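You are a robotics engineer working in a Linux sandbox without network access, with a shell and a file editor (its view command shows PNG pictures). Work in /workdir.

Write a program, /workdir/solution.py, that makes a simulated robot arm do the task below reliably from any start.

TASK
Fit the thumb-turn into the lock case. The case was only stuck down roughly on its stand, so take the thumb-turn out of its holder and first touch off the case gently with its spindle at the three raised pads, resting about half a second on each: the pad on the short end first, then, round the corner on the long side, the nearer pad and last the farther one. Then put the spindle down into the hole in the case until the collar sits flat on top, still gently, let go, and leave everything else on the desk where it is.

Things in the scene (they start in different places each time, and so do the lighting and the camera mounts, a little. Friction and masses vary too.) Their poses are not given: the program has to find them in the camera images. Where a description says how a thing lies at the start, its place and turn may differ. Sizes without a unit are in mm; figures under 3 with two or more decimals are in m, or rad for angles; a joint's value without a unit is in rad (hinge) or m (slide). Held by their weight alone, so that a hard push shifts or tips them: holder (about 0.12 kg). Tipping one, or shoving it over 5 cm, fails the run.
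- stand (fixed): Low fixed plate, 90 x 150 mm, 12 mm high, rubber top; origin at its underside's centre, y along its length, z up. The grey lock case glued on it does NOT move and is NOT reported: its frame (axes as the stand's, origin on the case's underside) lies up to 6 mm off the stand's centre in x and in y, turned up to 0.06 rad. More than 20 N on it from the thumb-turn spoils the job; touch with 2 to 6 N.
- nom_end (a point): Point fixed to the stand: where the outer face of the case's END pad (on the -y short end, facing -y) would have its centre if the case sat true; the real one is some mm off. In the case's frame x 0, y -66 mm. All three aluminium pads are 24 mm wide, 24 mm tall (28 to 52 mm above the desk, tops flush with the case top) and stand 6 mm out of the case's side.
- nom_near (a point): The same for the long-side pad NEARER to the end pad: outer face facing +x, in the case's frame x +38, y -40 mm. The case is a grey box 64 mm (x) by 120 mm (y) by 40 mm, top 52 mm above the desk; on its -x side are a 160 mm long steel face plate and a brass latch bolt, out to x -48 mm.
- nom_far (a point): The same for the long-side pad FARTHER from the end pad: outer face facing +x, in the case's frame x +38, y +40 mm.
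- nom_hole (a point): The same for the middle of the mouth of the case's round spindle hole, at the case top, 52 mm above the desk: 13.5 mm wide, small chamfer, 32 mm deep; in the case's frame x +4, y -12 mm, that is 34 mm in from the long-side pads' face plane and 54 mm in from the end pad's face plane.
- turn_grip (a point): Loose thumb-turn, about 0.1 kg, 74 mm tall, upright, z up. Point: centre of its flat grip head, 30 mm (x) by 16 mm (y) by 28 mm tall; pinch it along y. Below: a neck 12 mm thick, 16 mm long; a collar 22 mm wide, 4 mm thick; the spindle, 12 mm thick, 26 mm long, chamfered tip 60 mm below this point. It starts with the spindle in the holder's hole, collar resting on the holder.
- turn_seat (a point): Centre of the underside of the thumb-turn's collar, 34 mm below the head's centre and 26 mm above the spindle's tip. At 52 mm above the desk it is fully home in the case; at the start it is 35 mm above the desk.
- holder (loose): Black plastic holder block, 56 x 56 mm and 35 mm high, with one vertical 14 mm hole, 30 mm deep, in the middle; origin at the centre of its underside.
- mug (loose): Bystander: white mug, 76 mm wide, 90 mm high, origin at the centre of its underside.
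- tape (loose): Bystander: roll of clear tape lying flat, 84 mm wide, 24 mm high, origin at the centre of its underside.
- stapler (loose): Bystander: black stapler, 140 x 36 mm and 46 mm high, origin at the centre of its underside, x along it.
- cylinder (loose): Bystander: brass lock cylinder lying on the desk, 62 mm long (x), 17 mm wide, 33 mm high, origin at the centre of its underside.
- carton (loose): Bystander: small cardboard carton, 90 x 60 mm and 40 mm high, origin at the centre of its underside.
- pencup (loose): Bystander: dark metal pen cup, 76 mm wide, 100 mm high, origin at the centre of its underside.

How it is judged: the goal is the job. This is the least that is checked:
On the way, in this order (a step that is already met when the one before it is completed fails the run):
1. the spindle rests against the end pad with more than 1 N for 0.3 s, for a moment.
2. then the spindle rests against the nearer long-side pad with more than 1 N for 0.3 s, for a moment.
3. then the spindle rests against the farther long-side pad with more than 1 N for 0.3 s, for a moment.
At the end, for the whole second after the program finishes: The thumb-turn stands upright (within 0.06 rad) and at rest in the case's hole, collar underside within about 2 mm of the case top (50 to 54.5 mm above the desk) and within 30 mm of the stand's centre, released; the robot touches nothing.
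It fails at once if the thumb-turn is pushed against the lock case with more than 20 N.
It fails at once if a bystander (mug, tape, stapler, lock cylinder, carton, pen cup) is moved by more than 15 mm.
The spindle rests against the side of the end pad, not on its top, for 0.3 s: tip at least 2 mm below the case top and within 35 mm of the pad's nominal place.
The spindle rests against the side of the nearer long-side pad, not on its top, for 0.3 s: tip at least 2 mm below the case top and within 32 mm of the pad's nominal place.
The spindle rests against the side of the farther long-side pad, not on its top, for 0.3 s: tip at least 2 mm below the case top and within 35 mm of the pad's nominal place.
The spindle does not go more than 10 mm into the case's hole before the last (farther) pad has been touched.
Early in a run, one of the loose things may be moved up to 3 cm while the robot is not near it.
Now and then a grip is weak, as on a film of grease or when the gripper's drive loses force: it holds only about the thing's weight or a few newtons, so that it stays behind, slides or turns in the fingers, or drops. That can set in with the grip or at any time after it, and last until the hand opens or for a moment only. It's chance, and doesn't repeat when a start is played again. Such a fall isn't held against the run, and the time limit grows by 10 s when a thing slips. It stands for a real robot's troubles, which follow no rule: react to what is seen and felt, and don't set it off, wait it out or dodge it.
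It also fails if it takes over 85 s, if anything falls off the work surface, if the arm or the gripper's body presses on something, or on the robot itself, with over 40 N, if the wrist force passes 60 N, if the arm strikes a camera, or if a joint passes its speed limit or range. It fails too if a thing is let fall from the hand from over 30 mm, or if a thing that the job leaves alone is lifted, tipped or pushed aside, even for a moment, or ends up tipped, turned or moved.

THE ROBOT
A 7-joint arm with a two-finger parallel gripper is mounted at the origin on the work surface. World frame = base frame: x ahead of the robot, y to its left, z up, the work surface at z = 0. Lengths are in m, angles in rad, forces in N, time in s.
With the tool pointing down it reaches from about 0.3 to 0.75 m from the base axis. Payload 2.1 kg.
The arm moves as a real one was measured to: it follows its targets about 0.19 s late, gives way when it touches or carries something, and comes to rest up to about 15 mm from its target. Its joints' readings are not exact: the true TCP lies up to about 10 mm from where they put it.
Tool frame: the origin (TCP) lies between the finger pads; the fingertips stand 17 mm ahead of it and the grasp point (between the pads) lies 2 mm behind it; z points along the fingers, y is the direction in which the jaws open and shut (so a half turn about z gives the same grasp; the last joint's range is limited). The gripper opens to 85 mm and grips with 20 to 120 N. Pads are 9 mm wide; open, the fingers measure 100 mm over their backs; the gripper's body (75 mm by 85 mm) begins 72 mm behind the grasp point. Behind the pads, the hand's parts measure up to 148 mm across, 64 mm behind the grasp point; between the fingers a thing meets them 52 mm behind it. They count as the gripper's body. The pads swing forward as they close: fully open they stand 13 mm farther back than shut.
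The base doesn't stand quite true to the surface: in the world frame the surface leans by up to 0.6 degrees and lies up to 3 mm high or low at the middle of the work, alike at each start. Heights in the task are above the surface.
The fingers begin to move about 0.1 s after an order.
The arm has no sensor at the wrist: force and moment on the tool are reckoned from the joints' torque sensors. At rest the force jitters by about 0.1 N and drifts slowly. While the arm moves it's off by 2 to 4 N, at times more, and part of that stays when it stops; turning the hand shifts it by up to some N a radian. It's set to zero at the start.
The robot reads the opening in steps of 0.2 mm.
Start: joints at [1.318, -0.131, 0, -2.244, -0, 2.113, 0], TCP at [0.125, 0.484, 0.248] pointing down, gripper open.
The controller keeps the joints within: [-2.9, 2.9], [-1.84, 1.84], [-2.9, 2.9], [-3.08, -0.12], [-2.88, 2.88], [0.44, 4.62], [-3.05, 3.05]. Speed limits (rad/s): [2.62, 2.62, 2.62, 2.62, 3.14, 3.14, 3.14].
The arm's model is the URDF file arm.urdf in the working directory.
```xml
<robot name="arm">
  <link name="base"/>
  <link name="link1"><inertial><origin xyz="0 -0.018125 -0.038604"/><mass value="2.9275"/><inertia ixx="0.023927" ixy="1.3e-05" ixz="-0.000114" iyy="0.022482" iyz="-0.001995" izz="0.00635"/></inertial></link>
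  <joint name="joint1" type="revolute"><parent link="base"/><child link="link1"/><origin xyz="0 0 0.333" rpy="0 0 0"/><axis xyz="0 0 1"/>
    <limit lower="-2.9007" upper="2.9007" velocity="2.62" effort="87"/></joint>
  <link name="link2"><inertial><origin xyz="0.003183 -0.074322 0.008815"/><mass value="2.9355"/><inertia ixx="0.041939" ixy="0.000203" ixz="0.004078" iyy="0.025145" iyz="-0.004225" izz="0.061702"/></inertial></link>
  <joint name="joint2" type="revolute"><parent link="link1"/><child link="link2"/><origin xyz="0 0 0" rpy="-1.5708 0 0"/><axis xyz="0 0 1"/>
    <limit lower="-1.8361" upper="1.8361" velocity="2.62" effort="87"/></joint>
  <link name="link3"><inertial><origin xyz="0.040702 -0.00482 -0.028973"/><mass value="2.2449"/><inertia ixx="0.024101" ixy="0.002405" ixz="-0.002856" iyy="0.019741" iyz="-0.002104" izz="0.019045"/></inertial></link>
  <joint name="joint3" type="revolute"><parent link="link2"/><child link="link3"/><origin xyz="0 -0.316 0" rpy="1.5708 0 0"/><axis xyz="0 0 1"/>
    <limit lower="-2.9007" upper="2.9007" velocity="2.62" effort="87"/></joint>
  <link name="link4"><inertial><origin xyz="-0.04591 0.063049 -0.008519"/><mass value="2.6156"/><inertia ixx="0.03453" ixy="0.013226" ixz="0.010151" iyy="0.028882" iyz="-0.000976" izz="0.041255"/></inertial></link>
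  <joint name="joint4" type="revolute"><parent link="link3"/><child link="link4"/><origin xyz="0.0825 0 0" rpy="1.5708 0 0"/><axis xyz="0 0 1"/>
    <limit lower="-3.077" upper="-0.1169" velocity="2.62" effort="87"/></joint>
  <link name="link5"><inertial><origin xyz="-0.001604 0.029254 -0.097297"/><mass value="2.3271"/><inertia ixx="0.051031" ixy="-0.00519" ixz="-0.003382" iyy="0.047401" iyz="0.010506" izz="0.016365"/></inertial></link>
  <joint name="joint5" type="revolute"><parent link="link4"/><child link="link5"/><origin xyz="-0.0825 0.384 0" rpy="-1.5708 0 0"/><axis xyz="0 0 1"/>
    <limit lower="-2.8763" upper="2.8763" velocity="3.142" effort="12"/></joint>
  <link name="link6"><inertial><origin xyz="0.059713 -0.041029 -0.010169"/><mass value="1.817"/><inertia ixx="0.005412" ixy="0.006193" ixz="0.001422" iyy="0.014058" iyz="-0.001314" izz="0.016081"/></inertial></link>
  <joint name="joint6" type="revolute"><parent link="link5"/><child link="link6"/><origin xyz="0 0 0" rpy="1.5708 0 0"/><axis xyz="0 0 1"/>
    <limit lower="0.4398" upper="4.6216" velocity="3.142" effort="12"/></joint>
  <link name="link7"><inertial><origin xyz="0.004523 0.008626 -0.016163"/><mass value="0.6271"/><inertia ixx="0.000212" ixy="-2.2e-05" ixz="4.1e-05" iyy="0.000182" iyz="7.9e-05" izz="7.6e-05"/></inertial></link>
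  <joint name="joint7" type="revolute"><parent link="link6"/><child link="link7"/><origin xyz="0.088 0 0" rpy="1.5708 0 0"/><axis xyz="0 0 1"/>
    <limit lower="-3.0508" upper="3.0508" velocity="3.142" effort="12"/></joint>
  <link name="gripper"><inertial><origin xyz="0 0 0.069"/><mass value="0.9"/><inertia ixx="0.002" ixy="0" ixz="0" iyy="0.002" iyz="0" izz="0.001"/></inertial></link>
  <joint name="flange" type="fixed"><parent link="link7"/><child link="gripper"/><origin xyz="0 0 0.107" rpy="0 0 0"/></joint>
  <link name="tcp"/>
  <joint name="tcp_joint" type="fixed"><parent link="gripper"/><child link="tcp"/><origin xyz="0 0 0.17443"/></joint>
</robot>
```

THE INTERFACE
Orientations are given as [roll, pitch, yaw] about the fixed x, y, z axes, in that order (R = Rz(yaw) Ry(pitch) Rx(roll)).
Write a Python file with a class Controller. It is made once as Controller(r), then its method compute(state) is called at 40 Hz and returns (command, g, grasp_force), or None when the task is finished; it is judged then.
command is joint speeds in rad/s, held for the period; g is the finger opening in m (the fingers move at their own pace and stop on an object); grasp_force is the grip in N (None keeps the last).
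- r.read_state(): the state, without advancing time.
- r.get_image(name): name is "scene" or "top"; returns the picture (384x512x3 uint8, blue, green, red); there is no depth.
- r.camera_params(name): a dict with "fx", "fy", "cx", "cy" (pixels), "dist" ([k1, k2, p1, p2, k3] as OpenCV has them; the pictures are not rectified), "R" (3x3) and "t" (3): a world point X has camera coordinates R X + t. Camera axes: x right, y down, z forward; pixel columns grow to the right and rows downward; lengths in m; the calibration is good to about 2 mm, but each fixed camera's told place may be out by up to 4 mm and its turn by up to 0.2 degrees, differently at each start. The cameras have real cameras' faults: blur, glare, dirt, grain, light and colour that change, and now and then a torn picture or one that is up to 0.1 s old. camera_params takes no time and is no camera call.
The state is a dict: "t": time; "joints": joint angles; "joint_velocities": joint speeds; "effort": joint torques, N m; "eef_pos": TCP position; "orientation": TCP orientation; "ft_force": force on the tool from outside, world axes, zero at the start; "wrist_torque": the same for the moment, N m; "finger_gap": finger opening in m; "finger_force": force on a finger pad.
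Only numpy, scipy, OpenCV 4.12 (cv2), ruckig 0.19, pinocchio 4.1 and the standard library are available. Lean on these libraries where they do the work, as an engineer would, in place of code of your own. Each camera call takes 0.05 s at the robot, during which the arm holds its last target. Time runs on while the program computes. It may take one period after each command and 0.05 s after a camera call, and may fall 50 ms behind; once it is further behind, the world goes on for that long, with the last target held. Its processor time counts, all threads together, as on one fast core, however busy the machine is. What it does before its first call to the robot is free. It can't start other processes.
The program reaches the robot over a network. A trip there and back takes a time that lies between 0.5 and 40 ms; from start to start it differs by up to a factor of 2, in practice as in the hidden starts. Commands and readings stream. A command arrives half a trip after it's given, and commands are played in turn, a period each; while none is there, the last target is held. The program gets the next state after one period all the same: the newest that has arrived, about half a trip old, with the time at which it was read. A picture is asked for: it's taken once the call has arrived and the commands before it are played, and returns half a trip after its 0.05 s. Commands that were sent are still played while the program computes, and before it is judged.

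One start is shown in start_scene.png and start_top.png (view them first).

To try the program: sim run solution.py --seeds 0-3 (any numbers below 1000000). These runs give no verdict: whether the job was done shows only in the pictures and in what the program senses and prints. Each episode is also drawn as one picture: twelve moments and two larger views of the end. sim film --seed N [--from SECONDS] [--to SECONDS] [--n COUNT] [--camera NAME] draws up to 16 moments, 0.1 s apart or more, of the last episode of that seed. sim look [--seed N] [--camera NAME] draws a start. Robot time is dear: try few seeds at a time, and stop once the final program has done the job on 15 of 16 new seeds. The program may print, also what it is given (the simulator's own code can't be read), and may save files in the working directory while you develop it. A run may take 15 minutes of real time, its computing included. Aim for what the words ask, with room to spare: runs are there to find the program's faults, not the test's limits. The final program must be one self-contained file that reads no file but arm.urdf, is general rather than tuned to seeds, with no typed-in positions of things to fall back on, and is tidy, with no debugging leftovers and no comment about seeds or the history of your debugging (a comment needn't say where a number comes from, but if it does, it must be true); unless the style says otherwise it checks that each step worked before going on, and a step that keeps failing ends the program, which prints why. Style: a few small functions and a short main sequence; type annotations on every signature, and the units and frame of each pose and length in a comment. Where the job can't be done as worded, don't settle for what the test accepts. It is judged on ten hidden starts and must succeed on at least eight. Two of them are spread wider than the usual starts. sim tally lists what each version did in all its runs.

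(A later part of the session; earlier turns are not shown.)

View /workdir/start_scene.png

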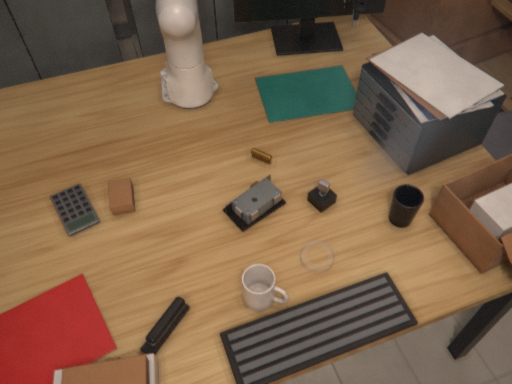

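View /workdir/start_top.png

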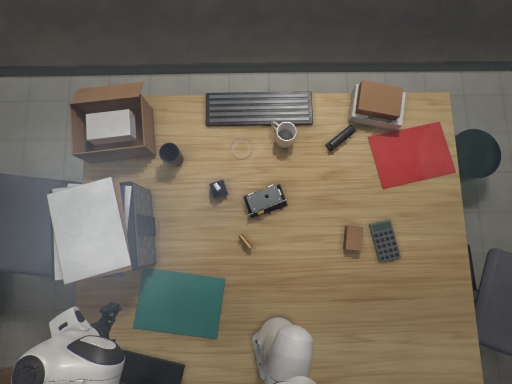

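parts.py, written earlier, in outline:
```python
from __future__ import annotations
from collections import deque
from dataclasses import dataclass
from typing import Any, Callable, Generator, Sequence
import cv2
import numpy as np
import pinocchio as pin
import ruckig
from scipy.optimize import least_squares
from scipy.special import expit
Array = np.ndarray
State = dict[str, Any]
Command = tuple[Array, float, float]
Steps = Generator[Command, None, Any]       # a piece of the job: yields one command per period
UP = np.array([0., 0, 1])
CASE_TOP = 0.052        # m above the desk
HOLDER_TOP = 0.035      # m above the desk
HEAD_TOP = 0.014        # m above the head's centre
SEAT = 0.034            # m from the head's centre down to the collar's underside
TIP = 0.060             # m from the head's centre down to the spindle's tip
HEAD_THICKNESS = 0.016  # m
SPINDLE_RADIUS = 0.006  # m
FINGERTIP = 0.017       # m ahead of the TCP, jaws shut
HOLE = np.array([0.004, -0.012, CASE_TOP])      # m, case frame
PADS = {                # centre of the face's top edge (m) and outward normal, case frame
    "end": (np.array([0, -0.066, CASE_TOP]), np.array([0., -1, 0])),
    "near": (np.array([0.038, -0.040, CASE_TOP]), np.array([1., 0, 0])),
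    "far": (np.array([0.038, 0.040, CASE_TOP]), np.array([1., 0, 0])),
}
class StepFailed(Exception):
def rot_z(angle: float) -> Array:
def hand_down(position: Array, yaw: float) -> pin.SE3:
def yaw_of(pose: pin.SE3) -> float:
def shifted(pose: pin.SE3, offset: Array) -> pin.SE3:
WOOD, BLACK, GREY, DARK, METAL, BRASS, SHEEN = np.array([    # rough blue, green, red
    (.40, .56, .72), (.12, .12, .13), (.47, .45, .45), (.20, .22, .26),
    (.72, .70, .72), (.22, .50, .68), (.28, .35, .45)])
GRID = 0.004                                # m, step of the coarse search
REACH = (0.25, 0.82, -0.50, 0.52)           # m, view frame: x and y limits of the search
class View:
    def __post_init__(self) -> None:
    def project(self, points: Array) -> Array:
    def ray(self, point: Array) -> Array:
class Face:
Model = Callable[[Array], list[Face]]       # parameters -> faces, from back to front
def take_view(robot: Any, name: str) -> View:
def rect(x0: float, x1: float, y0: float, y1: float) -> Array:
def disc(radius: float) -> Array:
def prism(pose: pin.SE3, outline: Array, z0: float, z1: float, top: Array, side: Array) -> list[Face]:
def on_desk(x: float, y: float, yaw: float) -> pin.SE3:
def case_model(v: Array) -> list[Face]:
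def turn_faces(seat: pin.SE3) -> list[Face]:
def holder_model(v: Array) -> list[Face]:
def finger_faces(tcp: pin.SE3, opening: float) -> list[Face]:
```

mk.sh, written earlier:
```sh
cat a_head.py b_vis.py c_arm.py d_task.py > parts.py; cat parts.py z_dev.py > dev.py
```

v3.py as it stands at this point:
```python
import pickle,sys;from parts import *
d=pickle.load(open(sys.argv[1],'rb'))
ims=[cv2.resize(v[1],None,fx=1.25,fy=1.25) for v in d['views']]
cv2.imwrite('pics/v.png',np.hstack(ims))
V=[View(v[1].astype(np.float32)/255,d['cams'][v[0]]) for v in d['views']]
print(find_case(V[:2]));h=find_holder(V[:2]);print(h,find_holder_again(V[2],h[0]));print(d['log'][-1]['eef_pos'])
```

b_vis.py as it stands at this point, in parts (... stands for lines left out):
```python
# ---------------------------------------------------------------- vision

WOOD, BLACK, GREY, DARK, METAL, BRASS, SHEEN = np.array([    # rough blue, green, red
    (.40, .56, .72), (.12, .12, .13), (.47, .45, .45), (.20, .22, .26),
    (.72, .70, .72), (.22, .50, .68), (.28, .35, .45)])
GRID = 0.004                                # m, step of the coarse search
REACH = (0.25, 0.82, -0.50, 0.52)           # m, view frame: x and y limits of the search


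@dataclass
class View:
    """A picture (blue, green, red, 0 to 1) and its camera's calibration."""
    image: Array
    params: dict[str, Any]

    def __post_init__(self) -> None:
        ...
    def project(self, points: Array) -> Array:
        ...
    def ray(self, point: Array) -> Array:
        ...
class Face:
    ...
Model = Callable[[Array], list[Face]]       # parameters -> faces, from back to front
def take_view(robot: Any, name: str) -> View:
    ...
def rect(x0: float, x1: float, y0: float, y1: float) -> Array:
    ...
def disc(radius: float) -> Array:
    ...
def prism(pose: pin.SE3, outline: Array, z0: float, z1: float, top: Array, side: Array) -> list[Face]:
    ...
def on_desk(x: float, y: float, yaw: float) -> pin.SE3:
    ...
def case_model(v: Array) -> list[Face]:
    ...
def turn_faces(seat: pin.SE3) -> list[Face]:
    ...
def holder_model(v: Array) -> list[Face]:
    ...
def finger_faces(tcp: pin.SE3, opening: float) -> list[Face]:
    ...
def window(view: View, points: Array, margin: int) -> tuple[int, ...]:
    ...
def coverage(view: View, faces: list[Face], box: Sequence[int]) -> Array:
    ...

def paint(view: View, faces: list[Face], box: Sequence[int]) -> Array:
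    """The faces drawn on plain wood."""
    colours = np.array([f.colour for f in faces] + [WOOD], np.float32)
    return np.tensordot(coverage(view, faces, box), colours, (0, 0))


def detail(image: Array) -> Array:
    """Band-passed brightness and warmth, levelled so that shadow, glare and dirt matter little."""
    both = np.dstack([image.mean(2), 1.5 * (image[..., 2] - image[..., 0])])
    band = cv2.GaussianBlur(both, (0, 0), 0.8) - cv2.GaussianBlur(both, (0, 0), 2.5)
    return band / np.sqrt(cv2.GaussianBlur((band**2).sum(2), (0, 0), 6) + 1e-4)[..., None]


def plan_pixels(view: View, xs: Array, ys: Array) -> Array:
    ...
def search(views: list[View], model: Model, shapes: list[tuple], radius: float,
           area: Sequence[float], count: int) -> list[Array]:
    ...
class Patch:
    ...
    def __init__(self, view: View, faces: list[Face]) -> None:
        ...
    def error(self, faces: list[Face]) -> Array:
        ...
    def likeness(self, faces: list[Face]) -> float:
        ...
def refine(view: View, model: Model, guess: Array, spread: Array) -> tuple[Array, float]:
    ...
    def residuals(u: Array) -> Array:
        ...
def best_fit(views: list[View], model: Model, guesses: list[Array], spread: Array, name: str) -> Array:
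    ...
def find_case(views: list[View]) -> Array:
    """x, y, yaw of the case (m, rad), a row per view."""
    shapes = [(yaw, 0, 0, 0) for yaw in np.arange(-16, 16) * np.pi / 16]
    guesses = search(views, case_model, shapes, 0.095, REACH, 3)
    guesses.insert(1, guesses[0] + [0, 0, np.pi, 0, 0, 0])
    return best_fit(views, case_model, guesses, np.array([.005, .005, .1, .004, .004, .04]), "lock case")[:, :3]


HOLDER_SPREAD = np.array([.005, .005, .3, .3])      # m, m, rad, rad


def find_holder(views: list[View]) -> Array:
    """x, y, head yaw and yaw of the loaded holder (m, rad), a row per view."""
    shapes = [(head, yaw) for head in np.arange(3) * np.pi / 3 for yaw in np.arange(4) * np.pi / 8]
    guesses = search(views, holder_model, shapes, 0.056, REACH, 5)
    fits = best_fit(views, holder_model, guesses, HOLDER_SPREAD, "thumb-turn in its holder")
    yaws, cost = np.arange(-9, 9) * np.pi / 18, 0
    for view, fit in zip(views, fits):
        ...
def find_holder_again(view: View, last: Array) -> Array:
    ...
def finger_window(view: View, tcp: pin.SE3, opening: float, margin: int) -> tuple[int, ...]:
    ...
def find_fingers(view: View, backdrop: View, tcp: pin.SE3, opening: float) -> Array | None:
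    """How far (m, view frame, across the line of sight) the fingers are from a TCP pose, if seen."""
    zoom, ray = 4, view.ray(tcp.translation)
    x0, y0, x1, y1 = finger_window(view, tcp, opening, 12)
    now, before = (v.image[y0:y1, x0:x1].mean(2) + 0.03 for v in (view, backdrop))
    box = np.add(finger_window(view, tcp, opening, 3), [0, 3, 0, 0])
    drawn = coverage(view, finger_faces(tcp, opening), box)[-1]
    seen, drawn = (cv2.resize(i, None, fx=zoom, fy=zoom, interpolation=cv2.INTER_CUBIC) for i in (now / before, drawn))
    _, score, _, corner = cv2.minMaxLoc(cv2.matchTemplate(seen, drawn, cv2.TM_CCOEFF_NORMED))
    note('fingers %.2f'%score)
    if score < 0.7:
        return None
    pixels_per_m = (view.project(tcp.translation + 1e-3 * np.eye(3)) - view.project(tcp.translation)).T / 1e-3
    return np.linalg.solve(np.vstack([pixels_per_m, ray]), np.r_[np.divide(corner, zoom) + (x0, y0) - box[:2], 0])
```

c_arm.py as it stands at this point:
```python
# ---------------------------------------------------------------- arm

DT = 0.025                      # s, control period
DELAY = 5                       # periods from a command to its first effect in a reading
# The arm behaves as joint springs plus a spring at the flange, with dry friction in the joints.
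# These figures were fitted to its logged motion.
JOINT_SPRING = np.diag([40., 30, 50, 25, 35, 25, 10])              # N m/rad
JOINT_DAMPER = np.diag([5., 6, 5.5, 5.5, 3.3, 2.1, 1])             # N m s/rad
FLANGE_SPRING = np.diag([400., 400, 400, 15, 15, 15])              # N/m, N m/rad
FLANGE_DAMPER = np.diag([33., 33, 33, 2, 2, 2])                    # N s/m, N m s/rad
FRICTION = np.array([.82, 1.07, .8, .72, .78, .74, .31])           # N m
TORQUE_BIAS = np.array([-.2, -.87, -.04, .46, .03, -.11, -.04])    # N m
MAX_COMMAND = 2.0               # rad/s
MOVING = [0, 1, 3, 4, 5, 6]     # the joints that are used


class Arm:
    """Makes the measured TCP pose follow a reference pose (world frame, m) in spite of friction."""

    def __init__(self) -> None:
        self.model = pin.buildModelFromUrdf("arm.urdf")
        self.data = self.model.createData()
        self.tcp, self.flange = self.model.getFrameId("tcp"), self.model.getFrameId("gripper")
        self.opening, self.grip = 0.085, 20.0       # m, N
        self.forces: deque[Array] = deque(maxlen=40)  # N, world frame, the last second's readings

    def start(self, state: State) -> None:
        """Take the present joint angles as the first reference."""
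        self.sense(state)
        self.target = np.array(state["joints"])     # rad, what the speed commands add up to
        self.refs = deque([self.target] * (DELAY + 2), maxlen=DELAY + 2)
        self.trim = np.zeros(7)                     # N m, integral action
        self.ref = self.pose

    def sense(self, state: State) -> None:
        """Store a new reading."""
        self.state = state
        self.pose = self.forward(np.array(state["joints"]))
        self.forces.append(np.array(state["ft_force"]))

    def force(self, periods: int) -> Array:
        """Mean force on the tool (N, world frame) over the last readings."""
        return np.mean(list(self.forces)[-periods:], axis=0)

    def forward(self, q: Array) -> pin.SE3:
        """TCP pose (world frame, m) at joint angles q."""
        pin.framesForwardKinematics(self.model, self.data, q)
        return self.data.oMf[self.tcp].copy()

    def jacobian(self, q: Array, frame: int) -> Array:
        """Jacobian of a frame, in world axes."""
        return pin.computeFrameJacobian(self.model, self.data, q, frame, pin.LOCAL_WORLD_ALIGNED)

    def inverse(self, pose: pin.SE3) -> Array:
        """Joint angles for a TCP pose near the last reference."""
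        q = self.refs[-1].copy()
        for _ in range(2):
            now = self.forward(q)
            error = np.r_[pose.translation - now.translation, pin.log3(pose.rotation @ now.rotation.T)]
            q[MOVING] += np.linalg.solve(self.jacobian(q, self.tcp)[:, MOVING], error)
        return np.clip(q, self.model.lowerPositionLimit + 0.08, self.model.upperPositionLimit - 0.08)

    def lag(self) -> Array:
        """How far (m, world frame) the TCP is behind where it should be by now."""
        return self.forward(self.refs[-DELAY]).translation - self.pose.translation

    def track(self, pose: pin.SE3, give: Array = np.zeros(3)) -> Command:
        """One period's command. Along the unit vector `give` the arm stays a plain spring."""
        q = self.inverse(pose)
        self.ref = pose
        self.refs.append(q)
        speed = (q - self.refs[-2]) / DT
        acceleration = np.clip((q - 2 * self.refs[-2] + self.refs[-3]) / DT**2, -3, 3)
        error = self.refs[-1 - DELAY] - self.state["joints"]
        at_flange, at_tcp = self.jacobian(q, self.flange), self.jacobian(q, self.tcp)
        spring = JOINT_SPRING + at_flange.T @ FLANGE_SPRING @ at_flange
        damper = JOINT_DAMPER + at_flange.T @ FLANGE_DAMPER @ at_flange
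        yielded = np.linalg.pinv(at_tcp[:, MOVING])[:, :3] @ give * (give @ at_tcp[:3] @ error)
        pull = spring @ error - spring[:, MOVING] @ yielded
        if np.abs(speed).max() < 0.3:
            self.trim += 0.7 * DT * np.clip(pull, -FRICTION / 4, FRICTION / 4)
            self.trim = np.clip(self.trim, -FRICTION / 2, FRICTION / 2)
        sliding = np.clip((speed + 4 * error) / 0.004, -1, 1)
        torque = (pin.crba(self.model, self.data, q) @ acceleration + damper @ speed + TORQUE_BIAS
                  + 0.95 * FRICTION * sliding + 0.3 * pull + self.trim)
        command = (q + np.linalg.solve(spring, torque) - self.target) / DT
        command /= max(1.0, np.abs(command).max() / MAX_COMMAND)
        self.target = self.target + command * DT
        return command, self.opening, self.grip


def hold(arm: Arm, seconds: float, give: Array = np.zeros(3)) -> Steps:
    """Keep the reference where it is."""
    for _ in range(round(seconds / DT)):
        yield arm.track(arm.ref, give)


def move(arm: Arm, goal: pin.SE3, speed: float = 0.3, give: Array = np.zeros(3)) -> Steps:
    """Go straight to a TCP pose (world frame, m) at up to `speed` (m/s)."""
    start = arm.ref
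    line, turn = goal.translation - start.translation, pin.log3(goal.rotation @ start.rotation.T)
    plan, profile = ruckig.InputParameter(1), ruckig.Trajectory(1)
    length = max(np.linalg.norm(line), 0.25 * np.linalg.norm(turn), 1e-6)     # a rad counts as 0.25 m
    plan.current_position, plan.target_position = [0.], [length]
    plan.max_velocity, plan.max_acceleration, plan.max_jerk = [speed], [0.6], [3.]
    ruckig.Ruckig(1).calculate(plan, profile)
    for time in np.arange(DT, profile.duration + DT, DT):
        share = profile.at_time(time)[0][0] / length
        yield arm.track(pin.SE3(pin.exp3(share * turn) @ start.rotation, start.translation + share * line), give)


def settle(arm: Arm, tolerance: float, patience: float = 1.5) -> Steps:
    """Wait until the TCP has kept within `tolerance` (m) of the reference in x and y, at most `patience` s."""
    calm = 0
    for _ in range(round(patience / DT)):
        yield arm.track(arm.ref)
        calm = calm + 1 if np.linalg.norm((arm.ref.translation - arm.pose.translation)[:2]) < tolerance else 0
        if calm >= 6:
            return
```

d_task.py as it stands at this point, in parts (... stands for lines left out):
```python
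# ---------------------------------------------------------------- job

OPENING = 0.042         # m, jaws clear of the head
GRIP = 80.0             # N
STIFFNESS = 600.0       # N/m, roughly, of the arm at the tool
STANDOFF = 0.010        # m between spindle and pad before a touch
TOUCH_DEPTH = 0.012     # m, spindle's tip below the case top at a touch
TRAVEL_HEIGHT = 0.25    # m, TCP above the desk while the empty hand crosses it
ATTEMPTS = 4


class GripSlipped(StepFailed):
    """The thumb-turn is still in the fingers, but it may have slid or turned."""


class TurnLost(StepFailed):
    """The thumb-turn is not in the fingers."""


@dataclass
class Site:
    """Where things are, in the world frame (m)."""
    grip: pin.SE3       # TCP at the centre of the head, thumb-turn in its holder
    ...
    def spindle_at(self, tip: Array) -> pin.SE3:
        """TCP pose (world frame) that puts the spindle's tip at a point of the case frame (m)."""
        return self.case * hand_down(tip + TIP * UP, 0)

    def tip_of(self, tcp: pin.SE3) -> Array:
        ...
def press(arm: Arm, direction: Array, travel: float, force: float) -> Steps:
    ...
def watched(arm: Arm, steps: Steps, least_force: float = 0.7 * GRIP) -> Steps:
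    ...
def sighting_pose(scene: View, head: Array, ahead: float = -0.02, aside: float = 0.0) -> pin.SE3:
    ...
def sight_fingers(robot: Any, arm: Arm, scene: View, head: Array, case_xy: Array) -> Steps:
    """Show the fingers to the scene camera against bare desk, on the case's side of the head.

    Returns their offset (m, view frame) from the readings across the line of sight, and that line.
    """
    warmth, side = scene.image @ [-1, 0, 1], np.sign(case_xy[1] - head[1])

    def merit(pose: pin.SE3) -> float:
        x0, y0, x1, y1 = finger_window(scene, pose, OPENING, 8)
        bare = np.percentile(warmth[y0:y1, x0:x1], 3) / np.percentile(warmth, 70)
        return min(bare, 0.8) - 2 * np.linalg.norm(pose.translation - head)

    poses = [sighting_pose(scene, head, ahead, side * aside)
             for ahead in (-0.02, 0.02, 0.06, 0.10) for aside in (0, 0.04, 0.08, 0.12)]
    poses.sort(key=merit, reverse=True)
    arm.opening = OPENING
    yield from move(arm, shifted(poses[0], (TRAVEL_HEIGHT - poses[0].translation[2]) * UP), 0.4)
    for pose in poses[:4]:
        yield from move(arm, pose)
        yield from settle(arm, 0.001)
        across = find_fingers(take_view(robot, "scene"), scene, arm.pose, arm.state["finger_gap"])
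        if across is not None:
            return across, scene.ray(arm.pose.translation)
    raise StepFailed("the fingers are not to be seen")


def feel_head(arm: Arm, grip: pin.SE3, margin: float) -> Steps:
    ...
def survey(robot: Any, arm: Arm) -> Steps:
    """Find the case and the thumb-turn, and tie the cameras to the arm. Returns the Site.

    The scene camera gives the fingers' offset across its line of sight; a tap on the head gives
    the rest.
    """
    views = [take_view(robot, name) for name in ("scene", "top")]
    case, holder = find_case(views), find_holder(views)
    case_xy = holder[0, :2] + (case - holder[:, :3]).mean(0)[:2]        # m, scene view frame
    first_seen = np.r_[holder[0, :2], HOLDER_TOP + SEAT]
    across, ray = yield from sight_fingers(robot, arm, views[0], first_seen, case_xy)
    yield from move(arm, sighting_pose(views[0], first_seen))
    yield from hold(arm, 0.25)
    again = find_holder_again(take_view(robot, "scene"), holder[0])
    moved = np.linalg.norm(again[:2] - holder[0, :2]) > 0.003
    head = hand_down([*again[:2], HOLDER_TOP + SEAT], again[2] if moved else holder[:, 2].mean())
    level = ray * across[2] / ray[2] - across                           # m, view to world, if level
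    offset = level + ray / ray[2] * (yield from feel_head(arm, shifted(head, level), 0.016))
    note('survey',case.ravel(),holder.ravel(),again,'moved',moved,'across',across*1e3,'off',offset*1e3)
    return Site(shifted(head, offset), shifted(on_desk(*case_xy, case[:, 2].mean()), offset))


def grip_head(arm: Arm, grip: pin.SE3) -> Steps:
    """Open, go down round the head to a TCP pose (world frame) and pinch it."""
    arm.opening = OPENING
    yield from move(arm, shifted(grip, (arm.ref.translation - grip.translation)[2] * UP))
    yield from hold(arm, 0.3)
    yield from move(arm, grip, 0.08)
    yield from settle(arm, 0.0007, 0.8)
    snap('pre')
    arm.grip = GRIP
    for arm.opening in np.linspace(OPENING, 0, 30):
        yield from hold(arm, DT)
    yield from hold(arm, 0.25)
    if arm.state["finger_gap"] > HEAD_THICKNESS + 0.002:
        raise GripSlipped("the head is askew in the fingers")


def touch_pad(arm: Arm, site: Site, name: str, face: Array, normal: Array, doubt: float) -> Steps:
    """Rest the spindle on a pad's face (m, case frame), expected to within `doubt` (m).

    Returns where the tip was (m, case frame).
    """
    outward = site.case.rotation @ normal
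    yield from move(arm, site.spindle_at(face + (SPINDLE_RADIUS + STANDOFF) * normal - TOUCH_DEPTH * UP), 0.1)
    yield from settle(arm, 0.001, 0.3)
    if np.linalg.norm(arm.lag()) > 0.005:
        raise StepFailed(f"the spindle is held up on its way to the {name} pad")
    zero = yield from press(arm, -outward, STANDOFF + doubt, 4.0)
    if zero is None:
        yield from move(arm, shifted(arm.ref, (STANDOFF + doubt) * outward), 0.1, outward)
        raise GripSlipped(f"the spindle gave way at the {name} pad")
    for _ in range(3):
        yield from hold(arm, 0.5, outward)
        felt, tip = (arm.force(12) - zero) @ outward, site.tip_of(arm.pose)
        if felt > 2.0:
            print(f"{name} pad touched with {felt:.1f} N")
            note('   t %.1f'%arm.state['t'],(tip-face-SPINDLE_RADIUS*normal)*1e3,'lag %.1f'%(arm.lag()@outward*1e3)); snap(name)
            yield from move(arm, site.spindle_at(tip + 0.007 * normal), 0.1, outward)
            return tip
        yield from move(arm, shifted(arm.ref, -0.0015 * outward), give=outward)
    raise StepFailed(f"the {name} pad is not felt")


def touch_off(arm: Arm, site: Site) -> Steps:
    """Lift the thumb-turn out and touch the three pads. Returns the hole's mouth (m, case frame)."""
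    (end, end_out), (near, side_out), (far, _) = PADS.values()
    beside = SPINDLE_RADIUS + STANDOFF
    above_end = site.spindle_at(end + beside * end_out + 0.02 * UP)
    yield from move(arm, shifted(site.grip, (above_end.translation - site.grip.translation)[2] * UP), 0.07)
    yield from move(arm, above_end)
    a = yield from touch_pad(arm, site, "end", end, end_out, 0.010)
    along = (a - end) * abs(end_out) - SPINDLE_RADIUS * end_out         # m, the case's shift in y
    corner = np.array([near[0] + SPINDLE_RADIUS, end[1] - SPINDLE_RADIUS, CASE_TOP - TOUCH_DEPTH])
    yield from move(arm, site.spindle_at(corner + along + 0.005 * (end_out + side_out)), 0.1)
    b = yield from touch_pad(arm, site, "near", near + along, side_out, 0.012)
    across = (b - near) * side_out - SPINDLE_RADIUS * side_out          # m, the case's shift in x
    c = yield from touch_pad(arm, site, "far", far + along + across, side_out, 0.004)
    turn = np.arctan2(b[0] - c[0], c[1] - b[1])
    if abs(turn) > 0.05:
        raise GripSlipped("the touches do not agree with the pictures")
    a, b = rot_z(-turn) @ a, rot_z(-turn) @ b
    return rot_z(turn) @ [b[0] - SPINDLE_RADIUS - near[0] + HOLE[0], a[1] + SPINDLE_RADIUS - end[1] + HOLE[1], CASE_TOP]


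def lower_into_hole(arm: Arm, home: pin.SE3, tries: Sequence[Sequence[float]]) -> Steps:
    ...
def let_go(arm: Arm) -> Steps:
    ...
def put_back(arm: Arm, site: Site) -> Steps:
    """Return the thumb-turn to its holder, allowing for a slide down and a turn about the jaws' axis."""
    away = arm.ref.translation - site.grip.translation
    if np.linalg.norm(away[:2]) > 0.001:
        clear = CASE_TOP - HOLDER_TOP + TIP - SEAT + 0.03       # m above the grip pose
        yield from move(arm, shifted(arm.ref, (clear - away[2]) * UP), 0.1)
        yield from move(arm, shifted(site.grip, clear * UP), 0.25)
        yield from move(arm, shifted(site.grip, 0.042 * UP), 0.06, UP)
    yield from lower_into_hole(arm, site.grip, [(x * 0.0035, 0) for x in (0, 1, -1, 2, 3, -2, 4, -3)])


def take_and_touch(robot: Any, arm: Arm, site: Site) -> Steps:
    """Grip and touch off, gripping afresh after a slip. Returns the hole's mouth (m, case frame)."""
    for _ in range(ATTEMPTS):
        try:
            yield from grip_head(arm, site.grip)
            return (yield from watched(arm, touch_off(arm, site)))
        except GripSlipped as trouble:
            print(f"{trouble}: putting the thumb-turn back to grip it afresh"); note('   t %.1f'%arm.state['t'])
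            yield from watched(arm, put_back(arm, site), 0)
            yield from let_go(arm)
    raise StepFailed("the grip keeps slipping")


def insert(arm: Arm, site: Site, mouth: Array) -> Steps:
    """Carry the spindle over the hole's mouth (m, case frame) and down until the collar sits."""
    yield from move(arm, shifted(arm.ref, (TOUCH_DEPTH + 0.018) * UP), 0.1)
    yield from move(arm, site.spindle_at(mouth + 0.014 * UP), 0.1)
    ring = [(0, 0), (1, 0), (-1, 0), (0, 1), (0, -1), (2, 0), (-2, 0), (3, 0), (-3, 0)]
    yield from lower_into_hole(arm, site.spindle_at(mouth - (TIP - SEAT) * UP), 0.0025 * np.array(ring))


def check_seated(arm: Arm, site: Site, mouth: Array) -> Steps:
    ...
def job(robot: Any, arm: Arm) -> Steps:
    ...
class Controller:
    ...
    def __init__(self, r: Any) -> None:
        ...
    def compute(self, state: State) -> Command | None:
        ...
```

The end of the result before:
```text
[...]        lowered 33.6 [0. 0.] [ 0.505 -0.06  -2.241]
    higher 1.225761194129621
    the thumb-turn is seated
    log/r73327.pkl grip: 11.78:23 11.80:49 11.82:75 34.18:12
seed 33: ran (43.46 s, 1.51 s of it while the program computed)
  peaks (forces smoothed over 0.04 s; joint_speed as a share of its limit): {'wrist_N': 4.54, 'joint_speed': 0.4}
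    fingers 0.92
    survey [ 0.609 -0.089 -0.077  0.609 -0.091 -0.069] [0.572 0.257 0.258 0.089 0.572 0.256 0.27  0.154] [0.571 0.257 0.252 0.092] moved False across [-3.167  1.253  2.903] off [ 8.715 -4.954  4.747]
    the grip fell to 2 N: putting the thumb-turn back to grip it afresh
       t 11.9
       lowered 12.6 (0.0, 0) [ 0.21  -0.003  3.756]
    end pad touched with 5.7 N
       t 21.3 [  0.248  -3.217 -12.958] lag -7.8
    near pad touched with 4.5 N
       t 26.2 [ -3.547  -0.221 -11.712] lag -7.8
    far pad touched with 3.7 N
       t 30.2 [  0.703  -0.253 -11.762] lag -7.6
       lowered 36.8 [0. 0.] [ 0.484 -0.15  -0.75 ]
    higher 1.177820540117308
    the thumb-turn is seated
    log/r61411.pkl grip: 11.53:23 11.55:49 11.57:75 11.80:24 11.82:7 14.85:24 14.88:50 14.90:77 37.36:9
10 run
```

```bash
cd /workdir; cat > v4.py <<'E'
import pickle,sys,glob,os;import parts;from parts import *
parts.note=lambda *a:sc.append(a[0][-4:])
ims=[]
for f in sys.argv[1:]:
    d=pickle.load(open(f'log/r{f}.pkl','rb'))
    V=[View(v[1].astype(np.float32)/255,d['cams'][v[0]]) for v in d['views']]
    for v,raw in zip(V[2:-1],d['views'][2:-1]):
        st=raw[2];T=pin.SE3(pin.rpy.rpyToMatrix(st['orientation']),st['eef_pos']);sc=[]
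        a=find_fingers(v,V[0],T,st['finger_gap']);print(f,sc,None if a is None else (a*1e3).round(1))
        x0,y0,x1,y1=finger_window(v,T,.042,12);A,B=v.image[y0:y1,x0:x1],V[0].image[y0:y1,x0:x1]
        r=(A.mean(2)+.03)/(B.mean(2)+.03)
        im=cv2.resize((np.vstack([A,B,np.dstack([r*.7]*3)])*255).clip(0,255).astype(np.uint8),(300,600),interpolation=cv2.INTER_CUBIC);cv2.putText(im,sc[0],(5,20),0,.7,(0,255,0),2);ims.append(im)
while len(ims)%6: ims.append(ims[0]*0)
cv2.imwrite('pics/v.png',np.vstack([np.hstack(ims[i:i+6]) for i in range(0,len(ims),6)]))
E
python v4.py 48763 60203 71771 71385 35027 58197 71290 61411
```

View /workdir/pics/v.png

```text
48763 ['0.63'] None
48763 ['0.67'] None
48763 ['0.65'] None
48763 ['0.72'] [-3.7  5.3  5. ]
60203 ['0.60'] None
60203 ['0.73'] [-0.   2.8  1. ]
71771 ['0.82'] [-3.2 -1.8  2.2]
71385 ['0.83'] [-2.5  4.2  3.9]
35027 ['0.84'] [-7.1 -1.3  5.3]
58197 ['0.95'] [-1.9  4.8  3.4]
71290 ['0.90'] [-2.1  2.2  2.4]
61411 ['0.92'] [-3.2  1.3  2.9]
```

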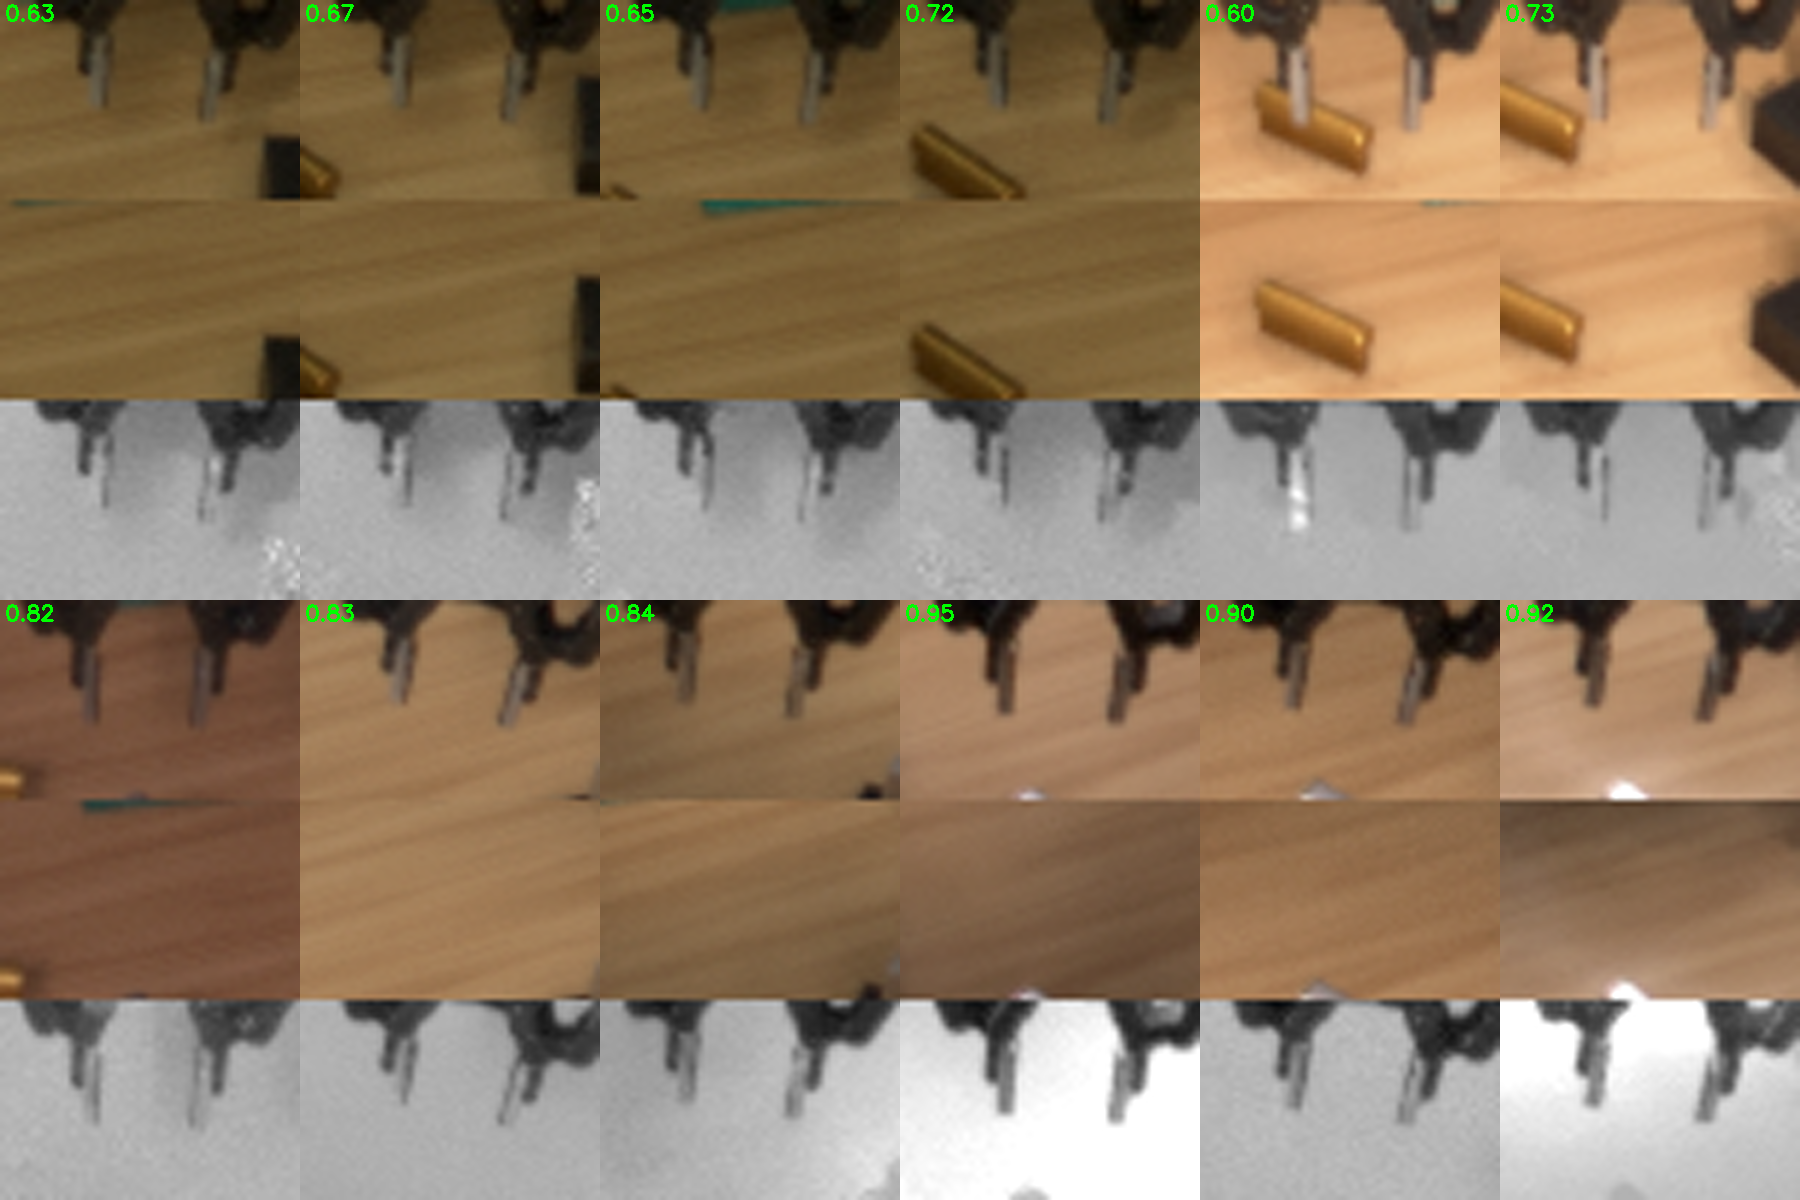

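```bash
cd /workdir; ALL="48763 60203 71771 71385 35027 58197 71290 61411 90419 73327"
for w in -0.6 -1; do sed -i "s/now, before = (.*for v in (view, backdrop))/now, before = (np.maximum(v.image[y0:y1, x0:x1] @ np.float32([$w, 0, 1]), 0) + 0.03 for v in (view, backdrop))/" b_vis.py; sh mk.sh; python v4.py $ALL; echo; done
```

```text
48763 ['0.91'] [-3.6  2.5  4.2]
48763 ['0.90'] [-2.9  3.   3.6]
48763 ['0.90'] [-2.9  3.   3.7]
48763 ['0.91'] [-3.2  3.8  4.1]
60203 ['0.93'] [-0.3  2.2  0.9]
60203 ['0.94'] [-0.   2.8  1. ]
71771 ['0.94'] [-3.  -2.5  1.7]
71385 ['0.94'] [-1.5  3.2  2.7]
35027 ['0.90'] [-7.1 -1.3  5.3]
58197 ['0.96'] [-1.9  4.8  3.4]
71290 ['0.97'] [-2.4  1.6  2.3]
61411 ['0.94'] [-3.2  1.3  2.9]
90419 ['0.96'] [ 0.9 -0.3 -0.8]
73327 ['0.97'] [-6.6 -1.5  4.9]

48763 ['0.96'] [-3.6  2.5  4.2]
48763 ['0.95'] [-2.9  3.   3.6]
48763 ['0.95'] [-2.7  2.3  3.3]
48763 ['0.95'] [-3.   3.   3.6]
60203 ['0.97'] [0.2 2.1 0.4]
60203 ['0.97'] [-0.2  2.2  0.9]
71771 ['0.96'] [-3.  -2.5  1.7]
71385 ['0.96'] [-1.8  2.7  2.6]
35027 ['0.92'] [-7.  -2.1  4.8]
58197 ['0.96'] [-1.9  4.8  3.4]
71290 ['0.98'] [-2.2  0.9  1.9]
61411 ['0.95'] [-3.6  1.4  3.3]
90419 ['0.96'] [ 0.9 -0.3 -0.8]
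73327 ['0.98'] [-6.6 -1.5  4.9]
```

```bash
cd /workdir; python - <<'E'
def sub(s,a,b):
    assert s.count(a)==1,(a,s.count(a)); return s.replace(a,b)
s=open('b_vis.py').read()
i=s.index('    now, before = (np.max'); j=s.index('\n',i)
s=s[:i]+"    now, before = (np.maximum(warmth(v.image[y0:y1, x0:x1]), 0) + 0.03 for v in (view, backdrop))"+s[j:]
s=sub(s,'def detail(','''def warmth(image: Array) -> Array:
    """Red minus blue: high on the wooden desk, low on grey and black things."""
    return image[..., 2] - image[..., 0]


def detail(''')
s=sub(s,"1.5 * (image[..., 2] - image[..., 0])])","1.5 * warmth(image)])")
s=sub(s,"if score < 0.7:","if score < 0.75:")
s=sub(s,"\n\nHOLDER_SPREAD = np.array([.005, .005, .3, .3])      # m, m, rad, rad\n","")
s=sub(s,"limits of the search\n","limits of the search\nCASE_SPREAD = np.array([.005, .005, .1, .004, .004, .04])   # m and rad, likely errors of a coarse match\nHOLDER_SPREAD = np.array([.005, .005, .3, .3])\n")
s=sub(s,"guesses, np.array([.005, .005, .1, .004, .004, .04]), \"lock","guesses, CASE_SPREAD, \"lock")
open('b_vis.py','w').write(s)

s=open('c_arm.py').read()
s=sub(s,'def settle(','''def brake(arm: Arm) -> Steps:
    """Bring a move that was broken off smoothly to rest."""
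    step = arm.ref.translation - arm.forward(arm.refs[-2]).translation      # m per period, world frame
    for share in np.linspace(1, 0, 1 + int(np.linalg.norm(step) / (1.2 * DT**2)), endpoint=False):
        yield arm.track(shifted(arm.ref, share * step))


def settle(''')
open('c_arm.py','w').write(s)

s=open('d_task.py').read()
s=sub(s,"STANDOFF = 0.010        # m between spindle and pad before a touch\n","")
s=sub(s,"ATTEMPTS = 4\n","VIEW_TURN = -0.012      # rad from the view frames to the world frame: the mean that touch-offs showed\nGRIPS = 4               # at most, per survey\n")
s=s.replace("range(ATTEMPTS)","range(GRIPS)")
s=sub(s,"        return self.case * hand_down(tip + TIP * UP, 0)","        half_turn = np.pi if abs(yaw_of(self.case)) > np.pi / 2 else 0\n        return self.case * hand_down(tip + TIP * UP, half_turn)")
s=sub(s,"    warmth, side = scene.image @ [-1, 0, 1], np.sign(case_xy[1] - head[1])","    warm, side = warmth(scene.image), np.sign(case_xy[1] - head[1])")
s=sub(s,'''        bare = np.percentile(warmth[y0:y1, x0:x1], 3) / np.percentile(warmth, 70)
        return min(bare, 0.8) - 2 * np.linalg.norm(pose.translation - head)''','''        bare = min(np.percentile(warm[y0:y1, x0:x1], 3) / np.percentile(warm, 70), 0.8)
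        stretch = max(np.linalg.norm(pose.translation[:2]) - 0.70, 0)       # m beyond easy reach
        return bare - 2 * np.linalg.norm(pose.translation - head) - 20 * stretch''')
i=s.index('    views = [take_view'); j=s.index('def grip_head')
s=s[:i]+'''    views = [take_view(robot, name) for name in ("scene", "top")]
    case, holder = find_case(views), find_holder(views)
    apart = case[:, :2] - holder[:, :2]                                 # m, holder to case, per view
    case_xy = case[0, :2] + np.clip((apart[1] - apart[0]) / 2, -0.003, 0.003)   # m, scene's view frame
    head = np.r_[holder[0, :2], HOLDER_TOP + SEAT]                      # m, scene's view frame
    across, ray = yield from sight_fingers(robot, arm, views[0], head, case_xy)
    yield from move(arm, sighting_pose(views[0], head))
    yield from hold(arm, 0.25)
    again = find_holder_again(take_view(robot, "scene"), holder[0])
    moved = np.linalg.norm(again[:2] - head[:2]) > 0.003
    head[:2] = again[:2]
    grip = hand_down(head + ray * across[2] / ray[2] - across, again[2] if moved else holder[:, 2].mean())
    higher = yield from feel_head(arm, grip, 0.016)
    grip = shifted(grip, higher * ray / ray[2])
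    note('survey',case.ravel(),holder.ravel(),again,'moved',moved,'across',across*1e3,'off',(grip.translation-head)*1e3)
    to_world = pin.SE3(rot_z(VIEW_TURN), grip.translation - rot_z(VIEW_TURN) @ head)
    return Site(grip, to_world * on_desk(*case_xy, case[:, 2].mean()))


'''+s[j:]
s=sub(s,'raise GripSlipped("the head is askew in the fingers")','raise TurnLost("the head is not flat between the pads")')
s=sub(s,'"""The thumb-turn is not in the fingers."""','"""The thumb-turn is not, or not properly, in the fingers."""')
s=s.replace("(SPINDLE_RADIUS + STANDOFF) * normal","(SPINDLE_RADIUS + doubt) * normal").replace("-outward, STANDOFF + doubt, 4.0","-outward, 2 * doubt, 4.0").replace("(STANDOFF + doubt) * outward","2 * doubt * outward")
s=sub(s,"    beside = SPINDLE_RADIUS + STANDOFF\n    above_end = site.spindle_at(end + beside * end_out + 0.02 * UP)\n","    above_end = site.spindle_at(end + 0.018 * end_out + 0.02 * UP)\n")
s=s.replace("end, end_out, 0.010)","end, end_out, 0.012)").replace("side_out, 0.012)","side_out, 0.010)").replace("side_out, 0.004)","side_out, 0.006)")
i=s.index('    away = arm.ref'); j=s.index('    yield from lower_into_hole(arm, site.grip')
s=s[:i]+'''    yield from brake(arm)
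    if np.linalg.norm((arm.ref.translation - site.grip.translation)[:2]) > 0.001:
        clear = CASE_TOP - HOLDER_TOP + TIP - SEAT + 0.03       # m above the grip pose
        yield from move(arm, shifted(arm.ref, -1.5 * arm.lag() * [1, 1, 0]))     # off any pad
        yield from move(arm, at_height(arm.ref, site.grip.translation[2] + clear), 0.1)
        yield from move(arm, shifted(site.grip, clear * UP), 0.25)
        yield from move(arm, shifted(site.grip, 0.042 * UP), 0.06, UP)
'''+s[j:]
s=sub(s,"shifted(poses[0], (TRAVEL_HEIGHT - poses[0].translation[2]) * UP)","at_height(poses[0], TRAVEL_HEIGHT)")
s=sub(s,"shifted(grip, (arm.ref.translation - grip.translation)[2] * UP)","at_height(grip, arm.ref.translation[2])")
s=sub(s,"shifted(site.grip, (above_end.translation - site.grip.translation)[2] * UP)","at_height(site.grip, above_end.translation[2])")
s=sub(s,"def take_and_touch(robot: Any, arm","def take_and_touch(arm")
i=s.index('def insert'); j=s.index('class Controller')
s=s[:i]+'''def fetch_and_touch(robot: Any, arm: Arm) -> Steps:
    """Survey, take and touch off, looking anew if the thumb-turn is lost. Returns the Site and mouth."""
    lookout = arm.ref       # world frame: the start pose, where the arm hides nothing from the cameras
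    for _ in range(2):
        site = yield from survey(robot, arm)
        try:
            return site, (yield from take_and_touch(arm, site))
        except TurnLost as trouble:
            print(f"{trouble}: looking for it again"); note('   t %.1f'%arm.state['t'])
            yield from brake(arm)
            yield from let_go(arm)
            yield from move(arm, at_height(arm.ref, TRAVEL_HEIGHT))
            yield from move(arm, lookout, 0.4)
            yield from hold(arm, 0.3)
    raise StepFailed("the thumb-turn keeps getting lost")


def insert(arm: Arm, home: pin.SE3) -> Steps:
    """Carry the spindle from the last pad over the hole and down; `home` is the seated TCP pose (world)."""
    shifts = 0.0025 * np.array([(0, 0), (1, 0), (-1, 0), (0, 1), (0, -1), (2, 0), (-2, 0), (0, 2), (0, -2)])    # m
    above = shifted(home, (TIP - SEAT + 0.014) * UP)
    yield from move(arm, at_height(arm.ref, above.translation[2] + 0.004), 0.1)
    yield from move(arm, above, 0.1)
    try:
        yield from watched(arm, lower_into_hole(arm, home, shifts), 0)
    except TurnLost as trouble:
        print(f"{trouble}: feeling whether it has dropped into the hole")


def check_seated(arm: Arm, home: pin.SE3) -> Steps:
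    """Feel that the released thumb-turn is down at `home` (TCP pose, world frame), and take the hand away."""
    yield from move(arm, shifted(home, 0.05 * UP), 0.15)
    arm.opening = 0.0
    yield from hold(arm, 0.3)
    higher = yield from feel_head(arm, home, 0.007)
    yield from move(arm, shifted(home, 0.09 * UP))
    yield from hold(arm, 0.3)
    note('higher',higher*1e3); snap('done')
    if higher > 0.004:
        raise StepFailed(f"the collar stands {1000 * higher:.0f} mm above the case")


def job(robot: Any, arm: Arm) -> Steps:
    """The main sequence."""
    site, mouth = yield from fetch_and_touch(robot, arm)
    home = site.spindle_at(mouth - (TIP - SEAT) * UP)       # TCP pose, world frame, collar on the case
    yield from insert(arm, home)
    yield from let_go(arm)
    yield from check_seated(arm, home)
    print("the thumb-turn is seated")


'''+s[j:]
open('d_task.py','w').write(s)
s=open('a_head.py').read()
s+='''def at_height(pose: pin.SE3, z: float) -> pin.SE3:
    """A pose moved straight up or down to the height z (m) in its parent frame."""
    return shifted(pose, (z - pose.translation[2]) * UP)


'''
open('a_head.py','w').write(s)
E
cat > z_inj.py <<'E'

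_C2=Controller; _ins=insert
def insert(arm,home):
    yield from _ins(arm, shifted(home,np.array([.0045,0,0])) if MODE=='miss' else home)
class Controller(_C2):
    t0=None; left=None
    def compute(s,st):
        if s.t0 is None and st['finger_force']>70: s.t0=st['t']
        c=super().compute(st)
        if c is None or s.t0 is None or MODE=='miss': return c
        dt=st['t']-s.t0
        if MODE=='pad' and s.left is None and dt>9 and np.linalg.norm(s.arm.lag()[:2])>.005: s.left=6
        if MODE=='carry' and s.left is None and dt>2.3: s.left=2
        if MODE=='lost' and s.left is None and dt>.8: s.left=12
        if s.left:
            s.left-=1
            return c[0],{'pad':.0155,'carry':.0165,'lost':.03}[MODE],c[2]
        return c
E
sh mk.sh; k=34; for m in pad carry lost miss; do (cat dev.py; echo "MODE='$m'"; cat z_inj.py) > inj_$m.py; echo == $m; sim run inj_$m.py --seeds $k | grep -v -e printed; k=$((k+1)); done
```

```text
== pad
seed 34: ran (60.4 s, 1.32 s of it while the program computed)
  peaks (forces smoothed over 0.04 s; joint_speed as a share of its limit): {'wrist_N': 5.0, 'joint_speed': 0.33}
    fingers 0.97
    survey [0.582 0.033 0.009 0.581 0.032 0.01 ] [ 0.626  0.275 -0.61   1.108  0.625  0.272 -0.576  1.096] [ 0.626  0.275 -0.605  1.109] moved False across [-4.507 -0.081  2.856] off [ 9.461 -3.8    4.851]
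    end pad touched with 4.9 N
       t 17.0 [  0.292  -1.895 -12.622] lag -7.8
    the grip fell to 28 N: putting the thumb-turn back to grip it afresh
       t 21.1
       lowered 30.0 (0.0, 0) [ 0.332 -0.073 -0.976]
    end pad touched with 3.6 N
       t 38.7 [  0.246  -1.799 -12.493] lag -7.9
    near pad touched with 2.5 N
       t 43.4 [ -1.111   0.006 -11.065] lag -8.0
    far pad touched with 5.6 N
       t 47.1 [  0.308  -0.128 -11.482] lag -7.6
       lowered 53.6 [0. 0.] [ 0.549 -0.045 -1.501]
    higher 0.46854470147614236
    the thumb-turn is seated
    log/r47365.pkl grip: 10.64:23 10.67:49 10.69:75 21.09:27 21.24:58 21.27:79 30.57:13 32.15:23 32.17:49 32.20:75 54.18:12
seed 34 drawn, picture: /workdir/pics/film_43_34.png
1 run
== carry
seed 35: ran (52.48 s, 2.61 s of it while the program computed)
  peaks (forces smoothed over 0.04 s; joint_speed as a share of its limit): {'wrist_N': 4.65, 'joint_speed': 0.34}
    fingers 0.97
    survey [ 0.621 -0.107 -0.279  0.62  -0.102 -0.292] [ 0.46   0.176 -0.184  1.069  0.458  0.181 -0.155  1.049] [ 0.46   0.176 -0.204  1.074] moved False across [-2.967 -3.07   1.255] off [8.062 0.579 4.695]
    the grip fell to 17 N: putting the thumb-turn back to grip it afresh
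       t 14.5
       lowered 22.4 (0.0, 0) [ 0.378 -0.113 -0.726]
    end pad touched with 4.9 N
       t 31.2 [ -0.321  -1.493 -12.372] lag -7.9
    near pad touched with 4.2 N
       t 35.6 [  1.884  -0.403 -11.875] lag -7.7
    far pad touched with 4.4 N
       t 39.3 [  0.376  -0.132 -12.075] lag -7.7
       lowered 45.8 [0. 0.] [ 0.255  0.009 -2.257]
    higher 1.3133744613213205
    the thumb-turn is seated
    log/r75197.pkl grip: 11.97:23 12.00:49 12.03:76 14.47:16 14.50:0 14.53:40 14.55:80 22.90:13 24.55:23 24.57:49 24.60:76 46.35:12
seed 35 drawn, picture: /workdir/pics/film_44_35.png
1 run
== lost
seed 36: ran (54.68 s, 2.35 s of it while the program computed)
  peaks (forces smoothed over 0.04 s; joint_speed as a share of its limit): {'wrist_N': 4.78, 'joint_speed': 0.35}
    fingers 0.95
    survey [ 0.552 -0.054  0.215  0.55  -0.059  0.209] [ 0.445  0.171 -0.047  0.192  0.442  0.167 -0.042  0.185] [ 0.445  0.171 -0.042  0.193] moved False across [-1.679  2.077  2.31 ] off [ 7.8   -4.937  4.711]
    the grip fell to 12 N: putting the thumb-turn back to grip it afresh
       t 11.7
    the thumb-turn is not in the fingers: looking for it again
       t 12.2
    fingers 0.96
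    survey [ 0.552 -0.054  0.214  0.55  -0.059  0.209] [ 0.445  0.171 -0.154  0.195  0.442  0.167 -0.161  0.187] [ 0.445  0.171 -0.15   0.197] moved False across [-1.679  2.077  2.31 ] off [ 7.801 -4.936  4.711]
    end pad touched with 4.8 N
       t 33.1 [  0.109  -2.384 -12.199] lag -7.9
    near pad touched with 3.1 N
       t 37.7 [ -0.157  -0.468 -11.061] lag -8.0
    far pad touched with 3.7 N
       t 41.4 [  0.229  -0.325 -10.775] lag -7.9
       lowered 48.0 [0. 0.] [ 0.758 -0.213 -1.698]
    higher 0.9176253214720764
    the thumb-turn is seated
    log/r31781.pkl grip: 10.76:23 10.78:49 10.81:75 11.73:11 26.74:23 26.77:49 26.79:75 48.50:11
seed 36 drawn, picture: /workdir/pics/film_45_36.png
1 run
== miss
seed 37: ran (42.98 s, 1.55 s of it while the program computed)
  peaks (forces smoothed over 0.04 s; joint_speed as a share of its limit): {'wrist_N': 4.67, 'joint_speed': 0.35}
    fingers 0.98
    survey [ 0.632 -0.007 -0.049  0.629 -0.009 -0.045] [0.601 0.224 0.113 0.339 0.595 0.221 0.097 0.352] [0.6   0.223 0.129 0.338] moved False across [1.36 2.78 0.31] off [ 2.262 -5.124  4.814]
    end pad touched with 4.7 N
       t 17.7 [  0.102  -3.339 -12.914] lag -7.8
    near pad touched with 2.7 N
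       t 22.2 [  0.619  -0.231 -11.791] lag -7.8
    far pad touched with 2.9 N
       t 26.0 [ -0.206  -0.251 -12.092] lag -7.6
       lowered 30.1 [0. 0.] [  0.315  -0.032 -27.594]
       lowered 31.9 [0.003 0.   ] [  2.828  -0.074 -27.663]
       lowered 36.2 [-0.003  0.   ] [-2.904  0.016 -1.696]
    higher 0.7661284953787983
    the thumb-turn is seated
    log/r87362.pkl grip: 11.47:23 11.49:49 11.52:75 36.80:11
seed 37 drawn, picture: /workdir/pics/film_46_37.png
1 run
```

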